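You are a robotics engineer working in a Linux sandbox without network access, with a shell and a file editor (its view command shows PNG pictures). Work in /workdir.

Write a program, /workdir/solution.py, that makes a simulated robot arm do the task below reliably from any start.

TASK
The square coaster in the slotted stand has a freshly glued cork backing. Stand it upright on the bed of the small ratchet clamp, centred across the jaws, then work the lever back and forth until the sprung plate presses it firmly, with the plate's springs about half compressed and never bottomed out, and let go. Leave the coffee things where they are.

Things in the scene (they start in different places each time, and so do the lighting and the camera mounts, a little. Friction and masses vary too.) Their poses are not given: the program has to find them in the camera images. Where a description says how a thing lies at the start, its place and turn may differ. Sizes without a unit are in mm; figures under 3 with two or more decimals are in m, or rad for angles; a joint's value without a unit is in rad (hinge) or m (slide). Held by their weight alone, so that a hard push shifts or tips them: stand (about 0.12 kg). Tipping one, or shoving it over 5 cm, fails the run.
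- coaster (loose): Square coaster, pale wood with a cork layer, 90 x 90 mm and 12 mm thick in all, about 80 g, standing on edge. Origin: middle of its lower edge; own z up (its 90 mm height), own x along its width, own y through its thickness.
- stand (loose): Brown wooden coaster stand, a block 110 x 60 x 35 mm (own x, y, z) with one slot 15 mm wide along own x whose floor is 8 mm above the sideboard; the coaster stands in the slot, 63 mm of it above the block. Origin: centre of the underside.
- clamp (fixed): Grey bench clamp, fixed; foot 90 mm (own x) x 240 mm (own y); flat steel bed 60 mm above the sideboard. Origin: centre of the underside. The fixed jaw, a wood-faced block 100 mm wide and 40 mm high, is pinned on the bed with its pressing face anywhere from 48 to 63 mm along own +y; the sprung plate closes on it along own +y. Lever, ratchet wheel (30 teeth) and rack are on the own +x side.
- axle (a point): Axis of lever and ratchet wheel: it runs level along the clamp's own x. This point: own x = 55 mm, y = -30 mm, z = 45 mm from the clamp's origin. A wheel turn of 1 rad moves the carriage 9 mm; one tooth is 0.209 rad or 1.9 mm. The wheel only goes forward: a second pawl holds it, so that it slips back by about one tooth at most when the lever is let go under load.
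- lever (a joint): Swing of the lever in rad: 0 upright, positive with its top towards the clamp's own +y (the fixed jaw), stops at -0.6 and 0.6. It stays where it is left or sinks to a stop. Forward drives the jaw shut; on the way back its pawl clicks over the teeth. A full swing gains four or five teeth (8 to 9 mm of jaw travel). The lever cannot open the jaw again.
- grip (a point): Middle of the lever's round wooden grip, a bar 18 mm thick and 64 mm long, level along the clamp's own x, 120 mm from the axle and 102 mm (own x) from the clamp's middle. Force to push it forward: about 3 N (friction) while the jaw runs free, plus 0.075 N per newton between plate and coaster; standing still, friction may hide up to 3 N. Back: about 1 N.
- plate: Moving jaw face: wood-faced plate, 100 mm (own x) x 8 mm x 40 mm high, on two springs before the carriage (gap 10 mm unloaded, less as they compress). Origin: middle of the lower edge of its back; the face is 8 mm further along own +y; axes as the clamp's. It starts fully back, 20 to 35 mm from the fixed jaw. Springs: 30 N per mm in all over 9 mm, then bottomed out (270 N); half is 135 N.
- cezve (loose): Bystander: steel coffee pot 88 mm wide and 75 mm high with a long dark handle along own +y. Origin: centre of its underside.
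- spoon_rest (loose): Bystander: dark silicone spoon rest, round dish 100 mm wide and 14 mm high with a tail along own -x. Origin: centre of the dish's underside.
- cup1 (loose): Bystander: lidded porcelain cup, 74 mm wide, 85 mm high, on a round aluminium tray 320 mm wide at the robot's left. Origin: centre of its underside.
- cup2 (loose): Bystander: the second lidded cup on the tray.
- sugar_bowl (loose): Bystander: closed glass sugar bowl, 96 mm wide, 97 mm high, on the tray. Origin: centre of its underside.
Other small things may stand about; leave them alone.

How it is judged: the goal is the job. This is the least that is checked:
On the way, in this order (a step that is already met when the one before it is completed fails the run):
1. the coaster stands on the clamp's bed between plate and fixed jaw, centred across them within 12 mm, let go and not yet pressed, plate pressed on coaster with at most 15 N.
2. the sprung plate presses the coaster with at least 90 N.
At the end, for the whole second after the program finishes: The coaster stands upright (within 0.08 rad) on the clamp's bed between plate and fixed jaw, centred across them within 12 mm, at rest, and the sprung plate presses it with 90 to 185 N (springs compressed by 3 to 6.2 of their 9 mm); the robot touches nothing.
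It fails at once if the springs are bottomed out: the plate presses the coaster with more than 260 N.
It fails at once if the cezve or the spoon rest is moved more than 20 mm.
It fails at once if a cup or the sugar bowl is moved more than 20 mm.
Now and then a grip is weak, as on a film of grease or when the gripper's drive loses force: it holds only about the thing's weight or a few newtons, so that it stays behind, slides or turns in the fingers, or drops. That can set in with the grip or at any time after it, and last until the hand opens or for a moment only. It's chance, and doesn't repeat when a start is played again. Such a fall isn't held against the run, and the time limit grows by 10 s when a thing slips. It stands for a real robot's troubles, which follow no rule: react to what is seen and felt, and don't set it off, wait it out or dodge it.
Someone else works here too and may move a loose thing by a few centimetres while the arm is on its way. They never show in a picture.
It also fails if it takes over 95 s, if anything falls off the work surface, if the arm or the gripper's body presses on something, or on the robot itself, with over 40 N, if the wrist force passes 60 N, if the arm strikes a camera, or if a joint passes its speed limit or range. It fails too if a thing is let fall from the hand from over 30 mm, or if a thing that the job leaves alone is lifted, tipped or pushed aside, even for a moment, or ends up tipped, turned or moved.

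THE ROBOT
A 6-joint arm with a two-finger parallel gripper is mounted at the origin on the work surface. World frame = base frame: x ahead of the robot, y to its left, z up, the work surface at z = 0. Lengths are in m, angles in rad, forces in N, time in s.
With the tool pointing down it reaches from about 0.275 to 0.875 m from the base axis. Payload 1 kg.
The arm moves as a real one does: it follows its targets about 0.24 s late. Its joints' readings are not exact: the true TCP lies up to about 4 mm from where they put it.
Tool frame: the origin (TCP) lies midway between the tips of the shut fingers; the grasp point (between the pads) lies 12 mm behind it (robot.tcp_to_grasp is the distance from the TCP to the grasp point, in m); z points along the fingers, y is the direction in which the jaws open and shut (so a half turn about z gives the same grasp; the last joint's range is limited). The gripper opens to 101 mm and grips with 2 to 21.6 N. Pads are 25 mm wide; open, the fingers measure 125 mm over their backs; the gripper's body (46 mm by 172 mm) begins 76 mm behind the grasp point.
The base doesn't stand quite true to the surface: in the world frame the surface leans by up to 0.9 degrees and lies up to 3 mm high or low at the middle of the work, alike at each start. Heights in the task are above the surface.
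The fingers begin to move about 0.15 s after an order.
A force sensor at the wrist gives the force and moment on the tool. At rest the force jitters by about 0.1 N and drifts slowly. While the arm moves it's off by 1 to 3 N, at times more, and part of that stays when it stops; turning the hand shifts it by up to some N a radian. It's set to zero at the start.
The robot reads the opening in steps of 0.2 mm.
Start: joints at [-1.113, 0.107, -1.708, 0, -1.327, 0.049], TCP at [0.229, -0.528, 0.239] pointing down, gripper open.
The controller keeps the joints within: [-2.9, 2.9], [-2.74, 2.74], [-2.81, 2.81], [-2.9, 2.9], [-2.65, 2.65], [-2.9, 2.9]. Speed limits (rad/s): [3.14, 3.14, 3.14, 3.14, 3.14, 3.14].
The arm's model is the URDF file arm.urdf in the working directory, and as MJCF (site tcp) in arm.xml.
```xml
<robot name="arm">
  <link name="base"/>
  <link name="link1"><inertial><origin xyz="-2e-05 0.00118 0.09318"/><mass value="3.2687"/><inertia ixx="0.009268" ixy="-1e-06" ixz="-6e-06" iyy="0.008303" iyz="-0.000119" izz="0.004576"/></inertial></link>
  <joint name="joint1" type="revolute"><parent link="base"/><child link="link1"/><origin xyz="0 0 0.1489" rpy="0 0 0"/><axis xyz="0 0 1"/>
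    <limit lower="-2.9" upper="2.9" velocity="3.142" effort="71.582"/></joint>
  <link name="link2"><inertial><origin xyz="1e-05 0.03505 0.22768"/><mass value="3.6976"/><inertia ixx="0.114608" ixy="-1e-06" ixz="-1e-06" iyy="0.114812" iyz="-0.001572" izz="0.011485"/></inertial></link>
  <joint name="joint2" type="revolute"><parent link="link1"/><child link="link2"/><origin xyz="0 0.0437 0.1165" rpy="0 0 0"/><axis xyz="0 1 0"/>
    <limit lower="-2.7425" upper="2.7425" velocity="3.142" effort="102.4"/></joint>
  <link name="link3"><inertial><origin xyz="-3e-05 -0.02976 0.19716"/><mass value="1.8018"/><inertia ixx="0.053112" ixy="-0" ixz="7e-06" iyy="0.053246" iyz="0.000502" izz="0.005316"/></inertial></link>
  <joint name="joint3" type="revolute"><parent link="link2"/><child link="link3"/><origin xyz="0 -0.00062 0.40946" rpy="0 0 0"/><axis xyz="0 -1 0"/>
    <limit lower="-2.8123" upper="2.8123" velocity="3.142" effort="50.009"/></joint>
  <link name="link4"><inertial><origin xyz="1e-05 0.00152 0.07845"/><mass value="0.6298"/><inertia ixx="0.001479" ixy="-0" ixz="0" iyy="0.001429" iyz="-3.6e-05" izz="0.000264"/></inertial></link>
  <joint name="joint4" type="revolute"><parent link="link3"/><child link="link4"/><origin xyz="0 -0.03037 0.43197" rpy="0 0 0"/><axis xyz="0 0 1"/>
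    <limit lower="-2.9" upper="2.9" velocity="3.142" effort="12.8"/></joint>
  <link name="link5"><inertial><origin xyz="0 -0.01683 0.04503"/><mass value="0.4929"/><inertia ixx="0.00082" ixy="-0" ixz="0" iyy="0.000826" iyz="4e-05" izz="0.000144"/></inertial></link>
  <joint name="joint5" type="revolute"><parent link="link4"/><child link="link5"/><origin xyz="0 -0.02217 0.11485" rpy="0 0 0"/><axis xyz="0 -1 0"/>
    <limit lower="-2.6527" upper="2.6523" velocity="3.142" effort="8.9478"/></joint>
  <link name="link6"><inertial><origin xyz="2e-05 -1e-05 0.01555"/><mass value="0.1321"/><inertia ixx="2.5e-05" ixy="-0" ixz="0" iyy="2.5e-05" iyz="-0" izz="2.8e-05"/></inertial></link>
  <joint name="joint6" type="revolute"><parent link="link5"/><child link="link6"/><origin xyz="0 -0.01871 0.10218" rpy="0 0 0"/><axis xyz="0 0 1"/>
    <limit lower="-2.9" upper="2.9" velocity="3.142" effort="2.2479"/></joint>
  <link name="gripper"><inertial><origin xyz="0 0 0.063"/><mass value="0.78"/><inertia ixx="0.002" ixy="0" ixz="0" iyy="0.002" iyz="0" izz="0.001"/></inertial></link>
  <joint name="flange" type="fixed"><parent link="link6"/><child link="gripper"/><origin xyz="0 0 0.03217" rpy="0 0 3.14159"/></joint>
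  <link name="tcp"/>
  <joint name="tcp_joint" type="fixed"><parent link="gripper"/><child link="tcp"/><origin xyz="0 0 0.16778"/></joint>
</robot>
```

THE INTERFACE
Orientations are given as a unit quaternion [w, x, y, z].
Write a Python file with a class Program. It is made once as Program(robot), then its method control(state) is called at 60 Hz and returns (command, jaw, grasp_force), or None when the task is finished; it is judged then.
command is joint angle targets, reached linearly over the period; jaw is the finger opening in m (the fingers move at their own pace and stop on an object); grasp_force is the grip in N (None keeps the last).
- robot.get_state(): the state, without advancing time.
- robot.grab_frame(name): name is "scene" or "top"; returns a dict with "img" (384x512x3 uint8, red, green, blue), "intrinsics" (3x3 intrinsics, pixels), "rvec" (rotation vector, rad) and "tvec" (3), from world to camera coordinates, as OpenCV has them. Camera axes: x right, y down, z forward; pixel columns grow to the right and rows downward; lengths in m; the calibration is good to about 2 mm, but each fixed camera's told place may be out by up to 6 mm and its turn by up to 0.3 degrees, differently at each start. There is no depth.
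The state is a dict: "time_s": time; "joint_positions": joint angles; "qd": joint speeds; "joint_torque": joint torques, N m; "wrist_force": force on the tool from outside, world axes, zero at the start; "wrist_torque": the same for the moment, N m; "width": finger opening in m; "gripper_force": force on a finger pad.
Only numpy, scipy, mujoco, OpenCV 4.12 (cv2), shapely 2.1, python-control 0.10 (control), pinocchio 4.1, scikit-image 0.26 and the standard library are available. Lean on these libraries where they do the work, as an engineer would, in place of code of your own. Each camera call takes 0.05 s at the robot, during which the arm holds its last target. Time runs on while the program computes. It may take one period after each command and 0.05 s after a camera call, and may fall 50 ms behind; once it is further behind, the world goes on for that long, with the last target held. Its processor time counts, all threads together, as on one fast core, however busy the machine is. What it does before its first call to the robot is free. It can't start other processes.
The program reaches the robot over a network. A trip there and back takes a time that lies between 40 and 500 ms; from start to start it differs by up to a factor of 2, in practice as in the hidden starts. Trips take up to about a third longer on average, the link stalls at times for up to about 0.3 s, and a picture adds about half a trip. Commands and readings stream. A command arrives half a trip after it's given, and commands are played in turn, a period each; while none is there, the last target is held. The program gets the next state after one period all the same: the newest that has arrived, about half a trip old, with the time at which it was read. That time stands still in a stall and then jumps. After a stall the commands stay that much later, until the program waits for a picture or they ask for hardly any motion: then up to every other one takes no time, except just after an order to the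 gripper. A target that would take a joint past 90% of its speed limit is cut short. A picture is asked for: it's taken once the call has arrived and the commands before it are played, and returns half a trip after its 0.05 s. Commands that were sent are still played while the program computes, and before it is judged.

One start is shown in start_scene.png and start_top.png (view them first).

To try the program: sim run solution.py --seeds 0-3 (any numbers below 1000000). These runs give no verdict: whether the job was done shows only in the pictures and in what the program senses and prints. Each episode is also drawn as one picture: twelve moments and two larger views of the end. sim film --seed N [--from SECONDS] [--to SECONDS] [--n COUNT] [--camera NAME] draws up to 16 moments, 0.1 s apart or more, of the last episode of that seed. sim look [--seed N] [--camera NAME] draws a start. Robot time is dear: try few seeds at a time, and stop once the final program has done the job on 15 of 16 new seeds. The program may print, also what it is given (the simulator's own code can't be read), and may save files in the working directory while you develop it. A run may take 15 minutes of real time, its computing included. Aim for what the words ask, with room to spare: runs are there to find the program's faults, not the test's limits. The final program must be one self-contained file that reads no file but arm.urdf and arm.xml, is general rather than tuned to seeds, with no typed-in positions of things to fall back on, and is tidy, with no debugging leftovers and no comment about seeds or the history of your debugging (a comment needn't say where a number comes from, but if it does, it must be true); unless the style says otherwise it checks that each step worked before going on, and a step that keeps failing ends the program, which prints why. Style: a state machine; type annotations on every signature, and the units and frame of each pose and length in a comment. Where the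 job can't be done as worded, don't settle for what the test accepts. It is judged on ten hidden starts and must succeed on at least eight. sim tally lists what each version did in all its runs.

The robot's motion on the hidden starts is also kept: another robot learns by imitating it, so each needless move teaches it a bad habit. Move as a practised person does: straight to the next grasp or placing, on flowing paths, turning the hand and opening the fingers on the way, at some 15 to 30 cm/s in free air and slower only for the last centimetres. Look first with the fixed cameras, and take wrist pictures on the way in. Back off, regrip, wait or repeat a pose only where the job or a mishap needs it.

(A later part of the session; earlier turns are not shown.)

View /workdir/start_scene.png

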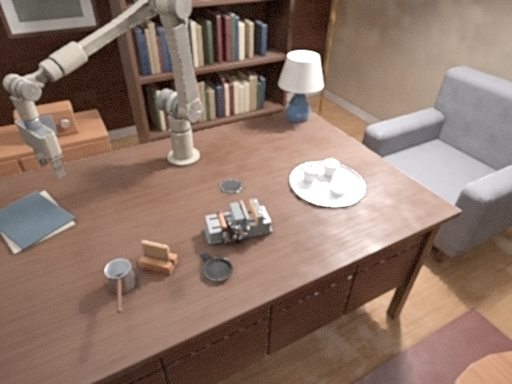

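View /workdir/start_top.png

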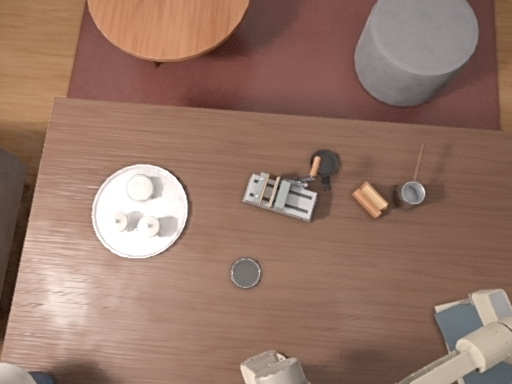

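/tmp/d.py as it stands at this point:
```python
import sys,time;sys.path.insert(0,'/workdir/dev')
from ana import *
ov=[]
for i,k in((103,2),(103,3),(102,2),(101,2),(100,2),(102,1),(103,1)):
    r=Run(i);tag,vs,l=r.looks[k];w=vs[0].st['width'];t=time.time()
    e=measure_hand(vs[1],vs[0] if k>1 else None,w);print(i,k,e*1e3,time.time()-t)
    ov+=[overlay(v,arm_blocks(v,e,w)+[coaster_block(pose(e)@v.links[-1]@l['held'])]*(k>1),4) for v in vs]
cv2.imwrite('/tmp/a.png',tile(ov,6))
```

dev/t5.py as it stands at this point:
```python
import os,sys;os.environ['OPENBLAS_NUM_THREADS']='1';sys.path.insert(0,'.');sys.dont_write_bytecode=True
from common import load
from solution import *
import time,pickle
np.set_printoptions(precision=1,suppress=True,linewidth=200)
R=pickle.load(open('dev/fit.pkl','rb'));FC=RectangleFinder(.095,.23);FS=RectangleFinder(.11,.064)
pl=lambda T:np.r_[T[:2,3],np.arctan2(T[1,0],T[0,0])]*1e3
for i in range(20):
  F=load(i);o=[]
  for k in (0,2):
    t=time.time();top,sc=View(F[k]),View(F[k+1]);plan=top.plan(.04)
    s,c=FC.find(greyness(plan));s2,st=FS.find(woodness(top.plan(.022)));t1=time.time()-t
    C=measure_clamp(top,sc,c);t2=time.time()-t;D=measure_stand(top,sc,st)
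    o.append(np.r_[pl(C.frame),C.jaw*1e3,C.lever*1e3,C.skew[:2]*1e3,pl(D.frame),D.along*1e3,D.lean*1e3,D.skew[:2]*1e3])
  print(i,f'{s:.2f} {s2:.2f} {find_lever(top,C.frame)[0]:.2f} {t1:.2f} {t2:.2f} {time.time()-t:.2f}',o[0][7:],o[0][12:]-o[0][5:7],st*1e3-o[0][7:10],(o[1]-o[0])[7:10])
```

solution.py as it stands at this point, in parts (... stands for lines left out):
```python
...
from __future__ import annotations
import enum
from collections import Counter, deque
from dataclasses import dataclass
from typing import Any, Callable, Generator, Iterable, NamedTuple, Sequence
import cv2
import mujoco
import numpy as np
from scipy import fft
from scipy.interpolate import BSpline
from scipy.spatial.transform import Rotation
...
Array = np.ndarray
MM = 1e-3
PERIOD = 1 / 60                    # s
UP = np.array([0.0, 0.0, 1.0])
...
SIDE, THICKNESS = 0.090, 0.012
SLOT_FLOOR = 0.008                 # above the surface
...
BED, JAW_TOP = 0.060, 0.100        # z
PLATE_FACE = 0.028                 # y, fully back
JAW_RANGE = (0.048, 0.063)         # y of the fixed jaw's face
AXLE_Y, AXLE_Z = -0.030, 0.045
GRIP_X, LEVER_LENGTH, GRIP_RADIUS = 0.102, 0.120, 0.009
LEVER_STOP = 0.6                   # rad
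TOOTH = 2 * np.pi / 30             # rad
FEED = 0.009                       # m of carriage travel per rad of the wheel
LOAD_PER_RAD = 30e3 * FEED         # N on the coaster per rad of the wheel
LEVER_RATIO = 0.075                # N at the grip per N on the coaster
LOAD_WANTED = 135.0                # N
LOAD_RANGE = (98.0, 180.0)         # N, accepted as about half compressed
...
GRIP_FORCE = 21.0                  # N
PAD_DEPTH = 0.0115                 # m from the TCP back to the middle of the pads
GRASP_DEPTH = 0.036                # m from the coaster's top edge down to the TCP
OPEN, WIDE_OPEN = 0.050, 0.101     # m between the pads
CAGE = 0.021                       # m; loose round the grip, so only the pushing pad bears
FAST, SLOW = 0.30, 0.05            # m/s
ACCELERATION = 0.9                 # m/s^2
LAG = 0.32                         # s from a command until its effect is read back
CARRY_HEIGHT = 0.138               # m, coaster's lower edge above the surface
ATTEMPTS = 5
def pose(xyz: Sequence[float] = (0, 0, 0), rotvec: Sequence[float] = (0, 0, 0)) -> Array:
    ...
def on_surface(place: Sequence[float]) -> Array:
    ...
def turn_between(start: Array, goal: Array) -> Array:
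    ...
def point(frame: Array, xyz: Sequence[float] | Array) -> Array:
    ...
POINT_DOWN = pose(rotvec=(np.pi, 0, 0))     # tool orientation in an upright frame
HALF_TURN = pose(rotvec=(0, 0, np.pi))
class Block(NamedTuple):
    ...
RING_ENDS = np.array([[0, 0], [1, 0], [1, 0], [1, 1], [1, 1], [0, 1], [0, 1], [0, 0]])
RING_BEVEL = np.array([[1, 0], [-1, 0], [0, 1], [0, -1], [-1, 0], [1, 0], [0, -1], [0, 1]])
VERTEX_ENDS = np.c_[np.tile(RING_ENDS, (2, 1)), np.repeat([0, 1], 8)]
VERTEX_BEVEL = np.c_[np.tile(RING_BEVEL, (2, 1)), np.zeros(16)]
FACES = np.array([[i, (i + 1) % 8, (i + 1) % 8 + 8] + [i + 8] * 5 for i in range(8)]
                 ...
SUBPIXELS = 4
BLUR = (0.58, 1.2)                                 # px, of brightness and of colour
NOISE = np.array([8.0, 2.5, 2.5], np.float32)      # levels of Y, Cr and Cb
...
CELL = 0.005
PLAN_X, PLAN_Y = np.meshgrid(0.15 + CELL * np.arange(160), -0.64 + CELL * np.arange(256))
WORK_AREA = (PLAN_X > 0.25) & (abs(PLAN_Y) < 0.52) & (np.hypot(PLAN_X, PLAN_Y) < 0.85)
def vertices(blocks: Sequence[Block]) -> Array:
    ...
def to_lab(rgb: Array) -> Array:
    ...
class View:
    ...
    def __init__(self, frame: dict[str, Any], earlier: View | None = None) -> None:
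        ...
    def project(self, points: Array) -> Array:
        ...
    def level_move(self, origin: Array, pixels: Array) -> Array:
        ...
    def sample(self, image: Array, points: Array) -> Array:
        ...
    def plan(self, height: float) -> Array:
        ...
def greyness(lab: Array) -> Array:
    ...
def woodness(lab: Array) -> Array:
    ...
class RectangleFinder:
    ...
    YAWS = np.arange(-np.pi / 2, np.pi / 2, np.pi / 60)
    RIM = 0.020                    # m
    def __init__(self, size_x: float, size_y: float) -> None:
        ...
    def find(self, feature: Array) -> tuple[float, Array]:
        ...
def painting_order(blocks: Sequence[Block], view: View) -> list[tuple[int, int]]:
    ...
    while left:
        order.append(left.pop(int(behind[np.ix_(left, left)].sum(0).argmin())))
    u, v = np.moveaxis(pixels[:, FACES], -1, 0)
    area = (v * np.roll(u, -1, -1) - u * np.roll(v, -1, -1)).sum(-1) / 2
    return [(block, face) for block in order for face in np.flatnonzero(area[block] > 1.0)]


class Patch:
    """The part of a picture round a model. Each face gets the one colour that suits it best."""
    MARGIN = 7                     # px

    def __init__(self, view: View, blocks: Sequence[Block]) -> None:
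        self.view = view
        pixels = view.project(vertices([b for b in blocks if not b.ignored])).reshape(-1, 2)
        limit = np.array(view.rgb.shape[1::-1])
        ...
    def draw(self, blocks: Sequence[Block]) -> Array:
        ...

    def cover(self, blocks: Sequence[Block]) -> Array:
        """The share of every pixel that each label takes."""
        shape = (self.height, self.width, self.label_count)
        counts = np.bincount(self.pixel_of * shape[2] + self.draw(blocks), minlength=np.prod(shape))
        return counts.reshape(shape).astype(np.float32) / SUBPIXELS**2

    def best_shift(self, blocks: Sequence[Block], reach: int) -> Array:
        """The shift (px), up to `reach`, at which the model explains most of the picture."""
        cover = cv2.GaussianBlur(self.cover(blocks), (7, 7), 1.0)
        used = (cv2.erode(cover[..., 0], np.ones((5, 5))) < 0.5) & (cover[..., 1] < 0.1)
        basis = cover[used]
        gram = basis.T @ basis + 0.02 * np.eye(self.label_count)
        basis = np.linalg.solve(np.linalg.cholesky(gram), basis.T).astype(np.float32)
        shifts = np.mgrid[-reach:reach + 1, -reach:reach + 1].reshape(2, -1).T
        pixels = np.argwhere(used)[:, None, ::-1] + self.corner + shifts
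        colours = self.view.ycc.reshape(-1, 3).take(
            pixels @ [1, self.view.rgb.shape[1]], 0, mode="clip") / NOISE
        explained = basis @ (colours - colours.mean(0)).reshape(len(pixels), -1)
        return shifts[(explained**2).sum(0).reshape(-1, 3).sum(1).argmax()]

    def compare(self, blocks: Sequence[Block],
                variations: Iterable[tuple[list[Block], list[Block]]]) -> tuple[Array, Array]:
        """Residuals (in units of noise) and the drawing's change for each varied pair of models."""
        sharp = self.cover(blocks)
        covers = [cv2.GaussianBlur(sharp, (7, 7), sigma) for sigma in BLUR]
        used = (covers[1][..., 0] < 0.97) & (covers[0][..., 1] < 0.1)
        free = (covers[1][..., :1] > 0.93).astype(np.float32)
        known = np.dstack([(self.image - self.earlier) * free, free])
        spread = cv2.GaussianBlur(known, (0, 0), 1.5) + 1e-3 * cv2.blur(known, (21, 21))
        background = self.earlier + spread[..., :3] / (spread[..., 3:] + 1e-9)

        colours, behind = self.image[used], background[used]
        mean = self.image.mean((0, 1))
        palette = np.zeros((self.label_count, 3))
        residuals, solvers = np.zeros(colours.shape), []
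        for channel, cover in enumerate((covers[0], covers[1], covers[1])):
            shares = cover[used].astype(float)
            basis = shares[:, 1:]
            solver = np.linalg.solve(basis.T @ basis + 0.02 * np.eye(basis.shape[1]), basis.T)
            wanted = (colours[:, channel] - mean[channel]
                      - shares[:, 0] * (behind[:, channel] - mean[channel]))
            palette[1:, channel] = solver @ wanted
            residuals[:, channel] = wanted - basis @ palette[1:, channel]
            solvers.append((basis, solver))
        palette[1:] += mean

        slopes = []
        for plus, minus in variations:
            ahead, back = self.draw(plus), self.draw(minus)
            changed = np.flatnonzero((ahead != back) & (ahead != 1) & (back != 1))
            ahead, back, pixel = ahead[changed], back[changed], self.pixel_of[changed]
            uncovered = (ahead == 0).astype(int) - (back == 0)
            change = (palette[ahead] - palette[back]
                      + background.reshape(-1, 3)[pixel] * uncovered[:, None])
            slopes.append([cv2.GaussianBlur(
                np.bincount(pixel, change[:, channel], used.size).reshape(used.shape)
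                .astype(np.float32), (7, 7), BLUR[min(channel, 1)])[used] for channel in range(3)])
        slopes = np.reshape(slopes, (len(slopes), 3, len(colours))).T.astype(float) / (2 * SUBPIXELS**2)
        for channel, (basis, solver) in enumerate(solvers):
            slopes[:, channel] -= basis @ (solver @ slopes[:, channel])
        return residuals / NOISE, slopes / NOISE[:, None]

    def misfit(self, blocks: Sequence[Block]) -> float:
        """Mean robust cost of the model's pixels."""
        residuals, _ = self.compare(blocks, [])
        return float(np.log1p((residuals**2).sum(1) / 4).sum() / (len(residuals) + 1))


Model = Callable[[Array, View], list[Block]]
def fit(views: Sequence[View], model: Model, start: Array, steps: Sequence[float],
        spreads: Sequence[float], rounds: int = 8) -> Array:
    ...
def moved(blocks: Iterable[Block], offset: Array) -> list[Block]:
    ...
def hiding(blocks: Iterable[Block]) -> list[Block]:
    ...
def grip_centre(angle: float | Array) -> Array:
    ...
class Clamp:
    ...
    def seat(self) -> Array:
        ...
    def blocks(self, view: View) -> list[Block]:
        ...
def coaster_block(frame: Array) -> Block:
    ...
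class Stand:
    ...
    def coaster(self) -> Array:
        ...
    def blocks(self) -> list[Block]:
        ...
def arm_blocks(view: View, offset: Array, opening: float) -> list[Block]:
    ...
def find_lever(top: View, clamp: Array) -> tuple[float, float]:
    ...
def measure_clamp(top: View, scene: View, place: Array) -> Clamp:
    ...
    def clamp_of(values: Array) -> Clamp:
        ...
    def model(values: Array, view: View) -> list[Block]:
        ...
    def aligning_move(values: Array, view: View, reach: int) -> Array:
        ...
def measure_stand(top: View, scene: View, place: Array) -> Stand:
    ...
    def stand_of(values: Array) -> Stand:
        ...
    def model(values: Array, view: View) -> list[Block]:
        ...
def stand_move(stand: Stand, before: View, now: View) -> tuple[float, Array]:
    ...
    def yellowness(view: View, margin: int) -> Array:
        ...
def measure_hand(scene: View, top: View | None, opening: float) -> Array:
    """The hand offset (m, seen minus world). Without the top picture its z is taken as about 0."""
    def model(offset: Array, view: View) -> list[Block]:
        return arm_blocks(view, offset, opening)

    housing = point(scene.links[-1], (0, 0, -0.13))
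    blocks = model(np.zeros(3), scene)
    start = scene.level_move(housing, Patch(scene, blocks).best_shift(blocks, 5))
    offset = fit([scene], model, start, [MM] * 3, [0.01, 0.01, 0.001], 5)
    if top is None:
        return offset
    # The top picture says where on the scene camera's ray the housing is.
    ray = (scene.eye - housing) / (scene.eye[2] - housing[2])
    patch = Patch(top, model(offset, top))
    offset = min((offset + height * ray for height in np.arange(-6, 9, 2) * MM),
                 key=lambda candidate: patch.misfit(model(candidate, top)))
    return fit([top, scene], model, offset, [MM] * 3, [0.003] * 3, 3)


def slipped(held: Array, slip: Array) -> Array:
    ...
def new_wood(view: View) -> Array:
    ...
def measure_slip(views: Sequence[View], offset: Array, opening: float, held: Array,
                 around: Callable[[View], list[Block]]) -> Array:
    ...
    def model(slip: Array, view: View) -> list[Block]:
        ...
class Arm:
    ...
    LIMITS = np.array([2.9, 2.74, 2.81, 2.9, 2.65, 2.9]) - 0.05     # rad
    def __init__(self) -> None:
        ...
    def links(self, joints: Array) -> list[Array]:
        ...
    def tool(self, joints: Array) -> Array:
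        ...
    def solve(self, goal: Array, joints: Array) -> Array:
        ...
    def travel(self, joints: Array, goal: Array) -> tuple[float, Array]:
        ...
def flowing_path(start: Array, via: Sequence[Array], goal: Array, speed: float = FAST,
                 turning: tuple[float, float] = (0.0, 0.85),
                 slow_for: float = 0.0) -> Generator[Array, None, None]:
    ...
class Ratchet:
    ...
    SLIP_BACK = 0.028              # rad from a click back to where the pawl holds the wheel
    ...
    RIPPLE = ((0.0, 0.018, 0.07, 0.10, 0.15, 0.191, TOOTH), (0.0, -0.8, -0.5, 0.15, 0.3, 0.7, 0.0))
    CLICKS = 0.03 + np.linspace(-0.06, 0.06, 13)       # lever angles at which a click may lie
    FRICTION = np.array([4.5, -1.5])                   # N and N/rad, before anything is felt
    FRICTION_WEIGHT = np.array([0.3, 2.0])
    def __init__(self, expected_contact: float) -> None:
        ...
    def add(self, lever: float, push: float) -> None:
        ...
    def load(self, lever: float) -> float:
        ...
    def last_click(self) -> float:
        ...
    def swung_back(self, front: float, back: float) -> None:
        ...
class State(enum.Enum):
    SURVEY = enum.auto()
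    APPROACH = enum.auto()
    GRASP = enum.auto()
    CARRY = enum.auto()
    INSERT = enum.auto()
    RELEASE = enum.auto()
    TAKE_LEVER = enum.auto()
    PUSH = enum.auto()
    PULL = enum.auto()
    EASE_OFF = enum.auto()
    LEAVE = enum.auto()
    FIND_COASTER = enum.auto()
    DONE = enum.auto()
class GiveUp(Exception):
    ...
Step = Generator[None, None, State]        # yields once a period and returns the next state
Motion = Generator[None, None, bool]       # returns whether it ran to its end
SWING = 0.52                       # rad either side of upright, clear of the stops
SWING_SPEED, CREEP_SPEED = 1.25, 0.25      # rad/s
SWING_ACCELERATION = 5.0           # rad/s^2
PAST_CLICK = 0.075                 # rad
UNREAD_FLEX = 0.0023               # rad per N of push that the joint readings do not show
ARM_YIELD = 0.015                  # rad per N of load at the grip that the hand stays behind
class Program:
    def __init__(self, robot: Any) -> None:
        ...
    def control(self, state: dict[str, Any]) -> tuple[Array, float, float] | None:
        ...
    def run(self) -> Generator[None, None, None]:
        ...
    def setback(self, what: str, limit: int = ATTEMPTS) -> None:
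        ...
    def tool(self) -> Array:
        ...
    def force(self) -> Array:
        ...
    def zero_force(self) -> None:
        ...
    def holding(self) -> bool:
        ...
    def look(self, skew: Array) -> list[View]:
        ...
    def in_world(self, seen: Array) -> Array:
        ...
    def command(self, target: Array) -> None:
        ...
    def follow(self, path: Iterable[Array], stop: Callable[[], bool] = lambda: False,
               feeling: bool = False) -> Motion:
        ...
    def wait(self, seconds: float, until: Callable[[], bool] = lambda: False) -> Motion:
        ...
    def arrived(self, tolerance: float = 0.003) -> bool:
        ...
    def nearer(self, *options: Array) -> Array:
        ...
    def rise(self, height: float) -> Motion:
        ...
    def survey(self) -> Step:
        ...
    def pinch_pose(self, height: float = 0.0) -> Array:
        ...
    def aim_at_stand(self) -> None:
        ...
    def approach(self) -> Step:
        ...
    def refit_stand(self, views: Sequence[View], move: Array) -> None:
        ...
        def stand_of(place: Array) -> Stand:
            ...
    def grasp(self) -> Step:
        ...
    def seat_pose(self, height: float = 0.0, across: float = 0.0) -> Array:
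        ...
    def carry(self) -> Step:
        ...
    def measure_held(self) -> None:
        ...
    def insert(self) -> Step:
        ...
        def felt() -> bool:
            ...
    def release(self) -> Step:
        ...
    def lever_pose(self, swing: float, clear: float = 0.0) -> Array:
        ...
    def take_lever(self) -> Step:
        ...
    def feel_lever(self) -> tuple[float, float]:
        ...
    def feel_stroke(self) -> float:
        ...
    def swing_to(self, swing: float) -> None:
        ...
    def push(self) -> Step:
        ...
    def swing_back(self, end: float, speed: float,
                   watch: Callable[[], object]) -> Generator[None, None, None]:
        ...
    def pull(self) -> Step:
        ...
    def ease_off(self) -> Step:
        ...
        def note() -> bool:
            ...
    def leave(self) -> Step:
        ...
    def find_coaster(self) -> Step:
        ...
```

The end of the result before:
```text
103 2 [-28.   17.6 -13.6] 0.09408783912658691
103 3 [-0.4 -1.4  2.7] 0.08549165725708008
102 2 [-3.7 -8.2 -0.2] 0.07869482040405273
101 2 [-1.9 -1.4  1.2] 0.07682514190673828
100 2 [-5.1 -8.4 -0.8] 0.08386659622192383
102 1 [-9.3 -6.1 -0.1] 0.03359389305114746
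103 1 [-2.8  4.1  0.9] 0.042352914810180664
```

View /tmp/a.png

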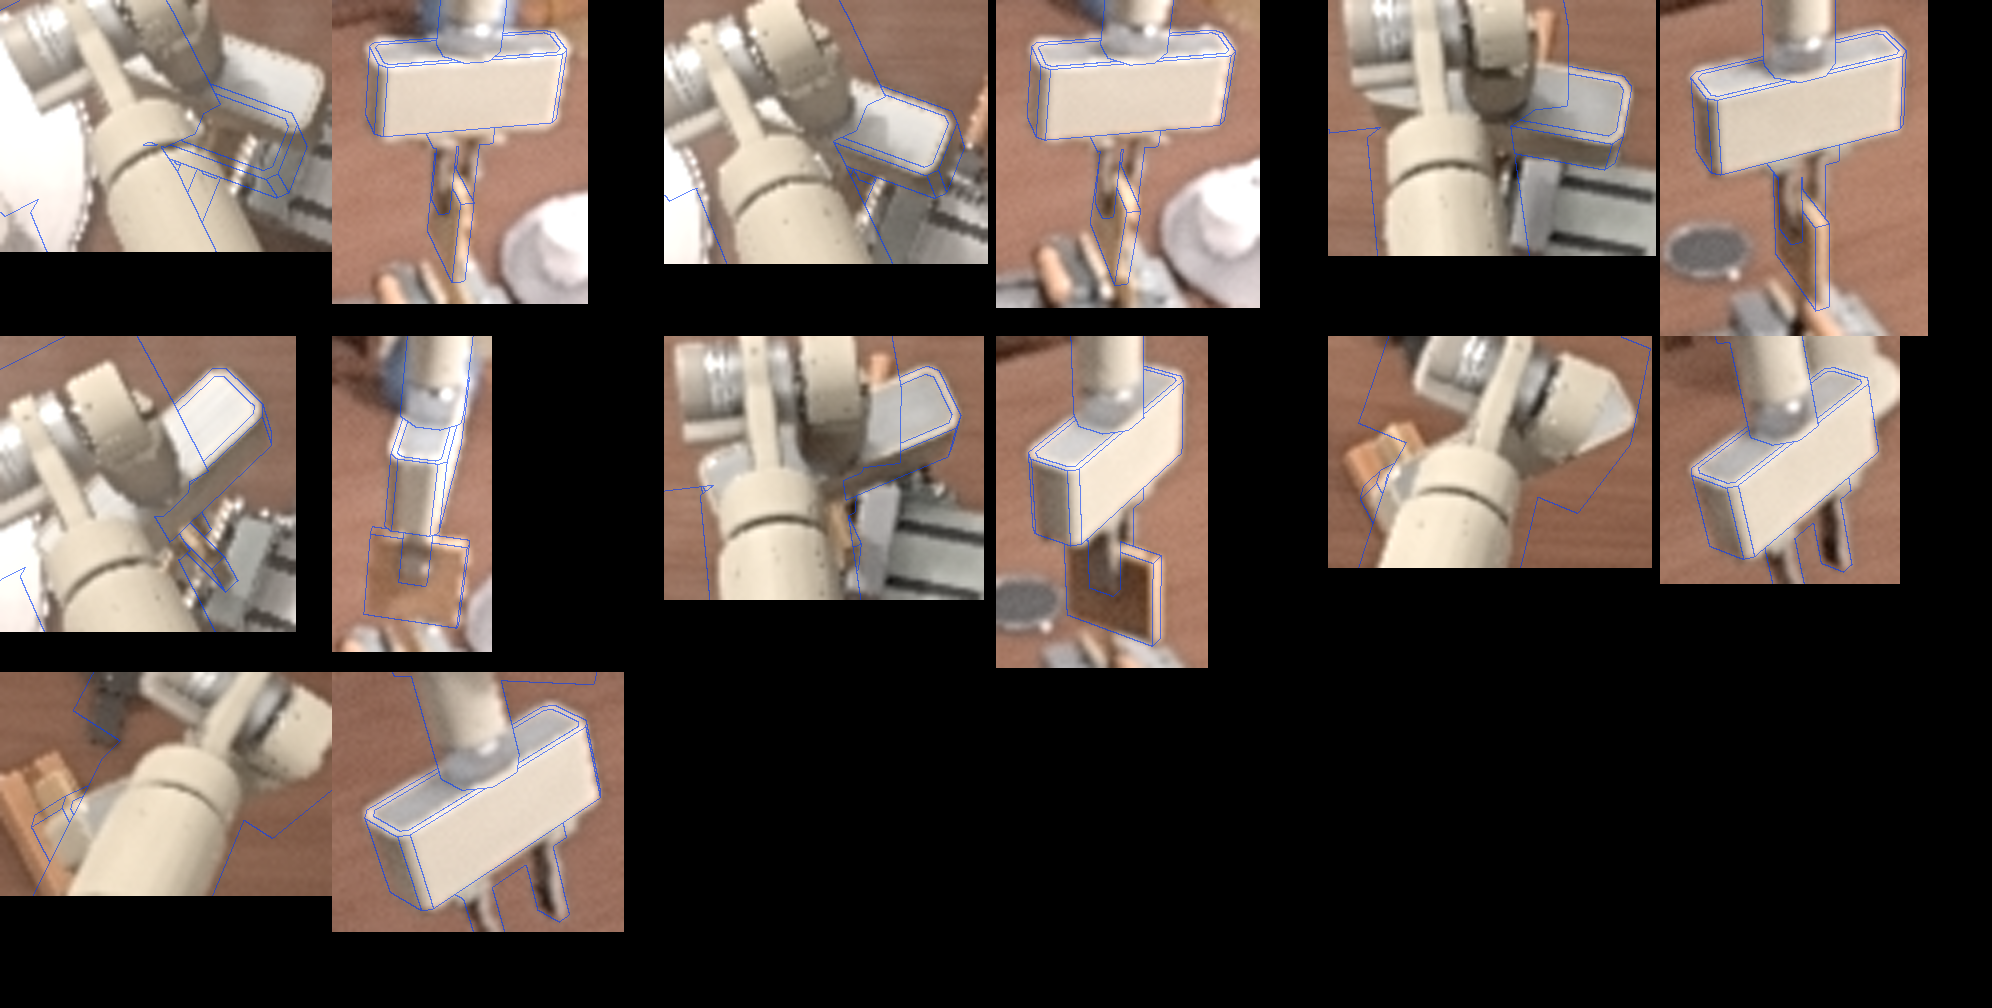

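```bash
cd /workdir; python - <<'E'
exec(open('/workdir/dev/ed.py').read())
between("    def best_shift(","    def compare(",'''    def best_shift(self, blocks: Sequence[Block], reach: int) -> Array:
        """The shift (px), up to `reach`, at which the model beats the background by most."""
        cover = cv2.GaussianBlur(self.cover(blocks), (5, 5), 0.8)
        used = (cover[..., 0] < 0.5) & (cover[..., 1] < 0.1)
        shifts = np.mgrid[-reach:reach + 1, -reach:reach + 1].reshape(2, -1).T
        stride = [1, self.view.rgb.shape[1]]
        pixels = ((np.argwhere(used)[:, ::-1] + self.corner) @ stride)[:, None] + shifts @ stride
        colours = self.view.ycc.reshape(-1, 3).take(pixels, 0, mode="clip") / NOISE
        if self.view.earlier:
            behind = self.view.earlier.ycc.reshape(-1, 3).take(pixels, 0, mode="clip") / NOISE
        else:
            behind = np.median(self.image[cover[..., 0] > 0.99], 0) / NOISE
        basis = cover[used][:, 2:]
        gram = basis.T @ basis + np.float32(0.02) * np.eye(basis.shape[1], dtype=np.float32)
        wanted = (colours - cover[used][:, :1, None] * behind).reshape(len(basis), -1)
        left = (wanted - basis @ np.linalg.solve(gram, basis.T @ wanted)).reshape(colours.shape)
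        return shifts[(robust_cost(colours - behind) - robust_cost(left)).sum(0).argmax()]

''')
rep('''class Patch:
''','''def robust_cost(residuals: Array) -> Array:
    """Cost of each pixel's residuals (last axis, in units of noise); large ones count less."""
    return np.log1p(np.einsum("...c,...c", residuals, residuals) / 4)


class Patch:
''')
rep("np.log1p((residuals**2).sum(1) / 4).sum() / (len","robust_cost(residuals).sum() / (len")
rep("[0.01, 0.01, 0.001], 5)","[0.02, 0.02, 0.0002], 5)")
save()
E
python /tmp/d.py; sed -i "s/,o\[0\]\[7:\],.*/,o[0])/" dev/t5.py; python dev/t5.py
```

```text
103 2 [ 0.1 -2.9  2.8] 0.10437202453613281
103 3 [-0.6 -0.9  2.5] 0.10830020904541016
102 2 [-3.7 -8.2 -0.3] 0.077178955078125
101 2 [-1.7 -1.5  1.6] 0.0765388011932373
100 2 [-4.9 -8.6 -0.8] 0.06890106201171875
102 1 [-9.5 -6.  -0. ] 0.024810075759887695
103 1 [-4.  4.  0.] 0.02630162239074707
0 0.75 0.67 0.80 0.05 0.48 0.68 [ 456.3  159.4 -338.8   60.7  274.7  -15.     5.7  454.3 -219.5 -192.4    0.6  -26.7  -15.1    2.8]
1 0.76 0.72 0.47 0.06 0.46 0.60 [ 576.3  188.8  313.2   54.4  -80.     9.7  -11.7  540.8 -184.1   99.8   -4.4  -14.9    8.4  -13. ]
2 0.76 0.83 0.88 0.05 0.28 0.37 [ 484.4  167.8 -282.1   58.  -432.8   -4.4    2.1  489.8 -283.   -94.6   -1.7  -24.9   -4.3    5.3]
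3 0.77 0.78 0.53 0.06 0.36 0.55 [ 450.6   56.2   61.2   53.7 -313.2    5.2   -0.1  595.4 -360.7  303.4    3.5  -40.7    2.1    5.3]
4 0.69 0.77 0.55 0.06 0.39 0.60 [ 622.3   63.  -294.2   52.6 -308.3   -2.5    3.5  474.5 -327.8  494.4    7.3  -54.7   -0.5   -2.2]
5 0.77 0.76 0.53 0.05 0.36 0.49 [ 408.5  225.5 -154.4   53.  -421.9    3.2   -5.4  530.3 -278.8  257.4    5.5  -19.3    2.1   -3.8]
6 0.72 0.81 0.82 0.06 0.31 0.52 [ 571.8   58.5  -83.1   56.8 -102.1    2.3   -0.8  558.9 -340.9  188.     4.7  -42.6    3.8    1.5]
7 0.70 0.73 0.55 0.05 0.31 0.41 [ 601.4   96.3 -187.7   60.5  372.9   -3.1    5.7  398.8 -271.1 -138.    -5.4  -26.1   -6.5    6.7]
8 0.77 0.72 0.62 0.05 0.37 0.49 [ 480.9   83.1  200.4   53.3 -109.    14.6   -2.8  487.9 -224.  -370.4    1.6  -26.    11.4    0.3]
9 0.75 0.77 0.85 0.10 0.47 0.69 [ 559.9   94.2  194.6   62.4  442.3  -10.     1.6  582.2 -336.9   63.5    6.9  -23.8   -9.9    2.6]
10 0.73 0.81 0.76 0.05 0.38 0.59 [ 567.9  -30.8 -248.2   49.9  368.4    4.7    5.2  533.3 -254.8  152.2    4.5  -22.6    6.7    4.6]
11 0.76 0.69 0.75 0.05 0.35 0.52 [ 389.1  208.9 -326.5   61.1 -316.8    8.    -6.6  540.3 -297.7 -629.7   -6.3  -30.8    2.1   -5.8]
12 0.64 0.66 0.51 0.05 0.39 0.58 [ 501.6  235.6 -228.4   51.  -345.    14.7   -9.9  484.2 -202.7 -118.9   -2.1  -14.7   12.    -4.2]
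13 0.71 0.71 0.48 0.05 0.28 0.49 [ 547.1  232.  -165.9   61.8 -470.9   -1.2   -4.7  521.3 -172.1  244.5    3.   -23.5   -0.7   -3.3]
14 0.76 0.68 0.39 0.05 0.30 0.50 [ 569.4  201.7  257.5   55.   262.3    0.1   -3.5  488.5 -252.1  383.9   -1.   -20.9   -0.2   -3.2]
15 0.66 0.79 0.48 0.07 0.40 0.61 [ 497.6  239.9 -317.6   52.  -119.6    6.4   -3.6  509.5 -341.2  464.6   -8.2  -17.     0.9   -3.5]
16 0.76 0.73 0.73 0.07 0.40 0.56 [ 545.7   43.3 -107.1   48.8  376.6   10.5    7.5  481.5 -184.9  539.3    7.3  -10.6   11.     7.9]
17 0.75 0.74 0.61 0.05 0.36 0.55 [ 549.7   76.   -89.6   52.7  134.8   12.4   -8.8  434.5 -322.7  193.     4.6  -40.2   14.5  -10.8]
18 0.77 0.79 0.68 0.06 0.32 0.50 [ 558.1   77.5 -293.7   55.8   99.6   10.1   -0.9  542.  -305.6   93.1    6.6  -28.9    8.6    0.1]
19 0.68 0.80 0.74 0.06 0.37 0.55 [ 396.9  217.  -299.2   59.3  111.6   -5.    -5.1  454.5 -253.5 -308.1    2.   -23.9   -8.9   -7.7]
```

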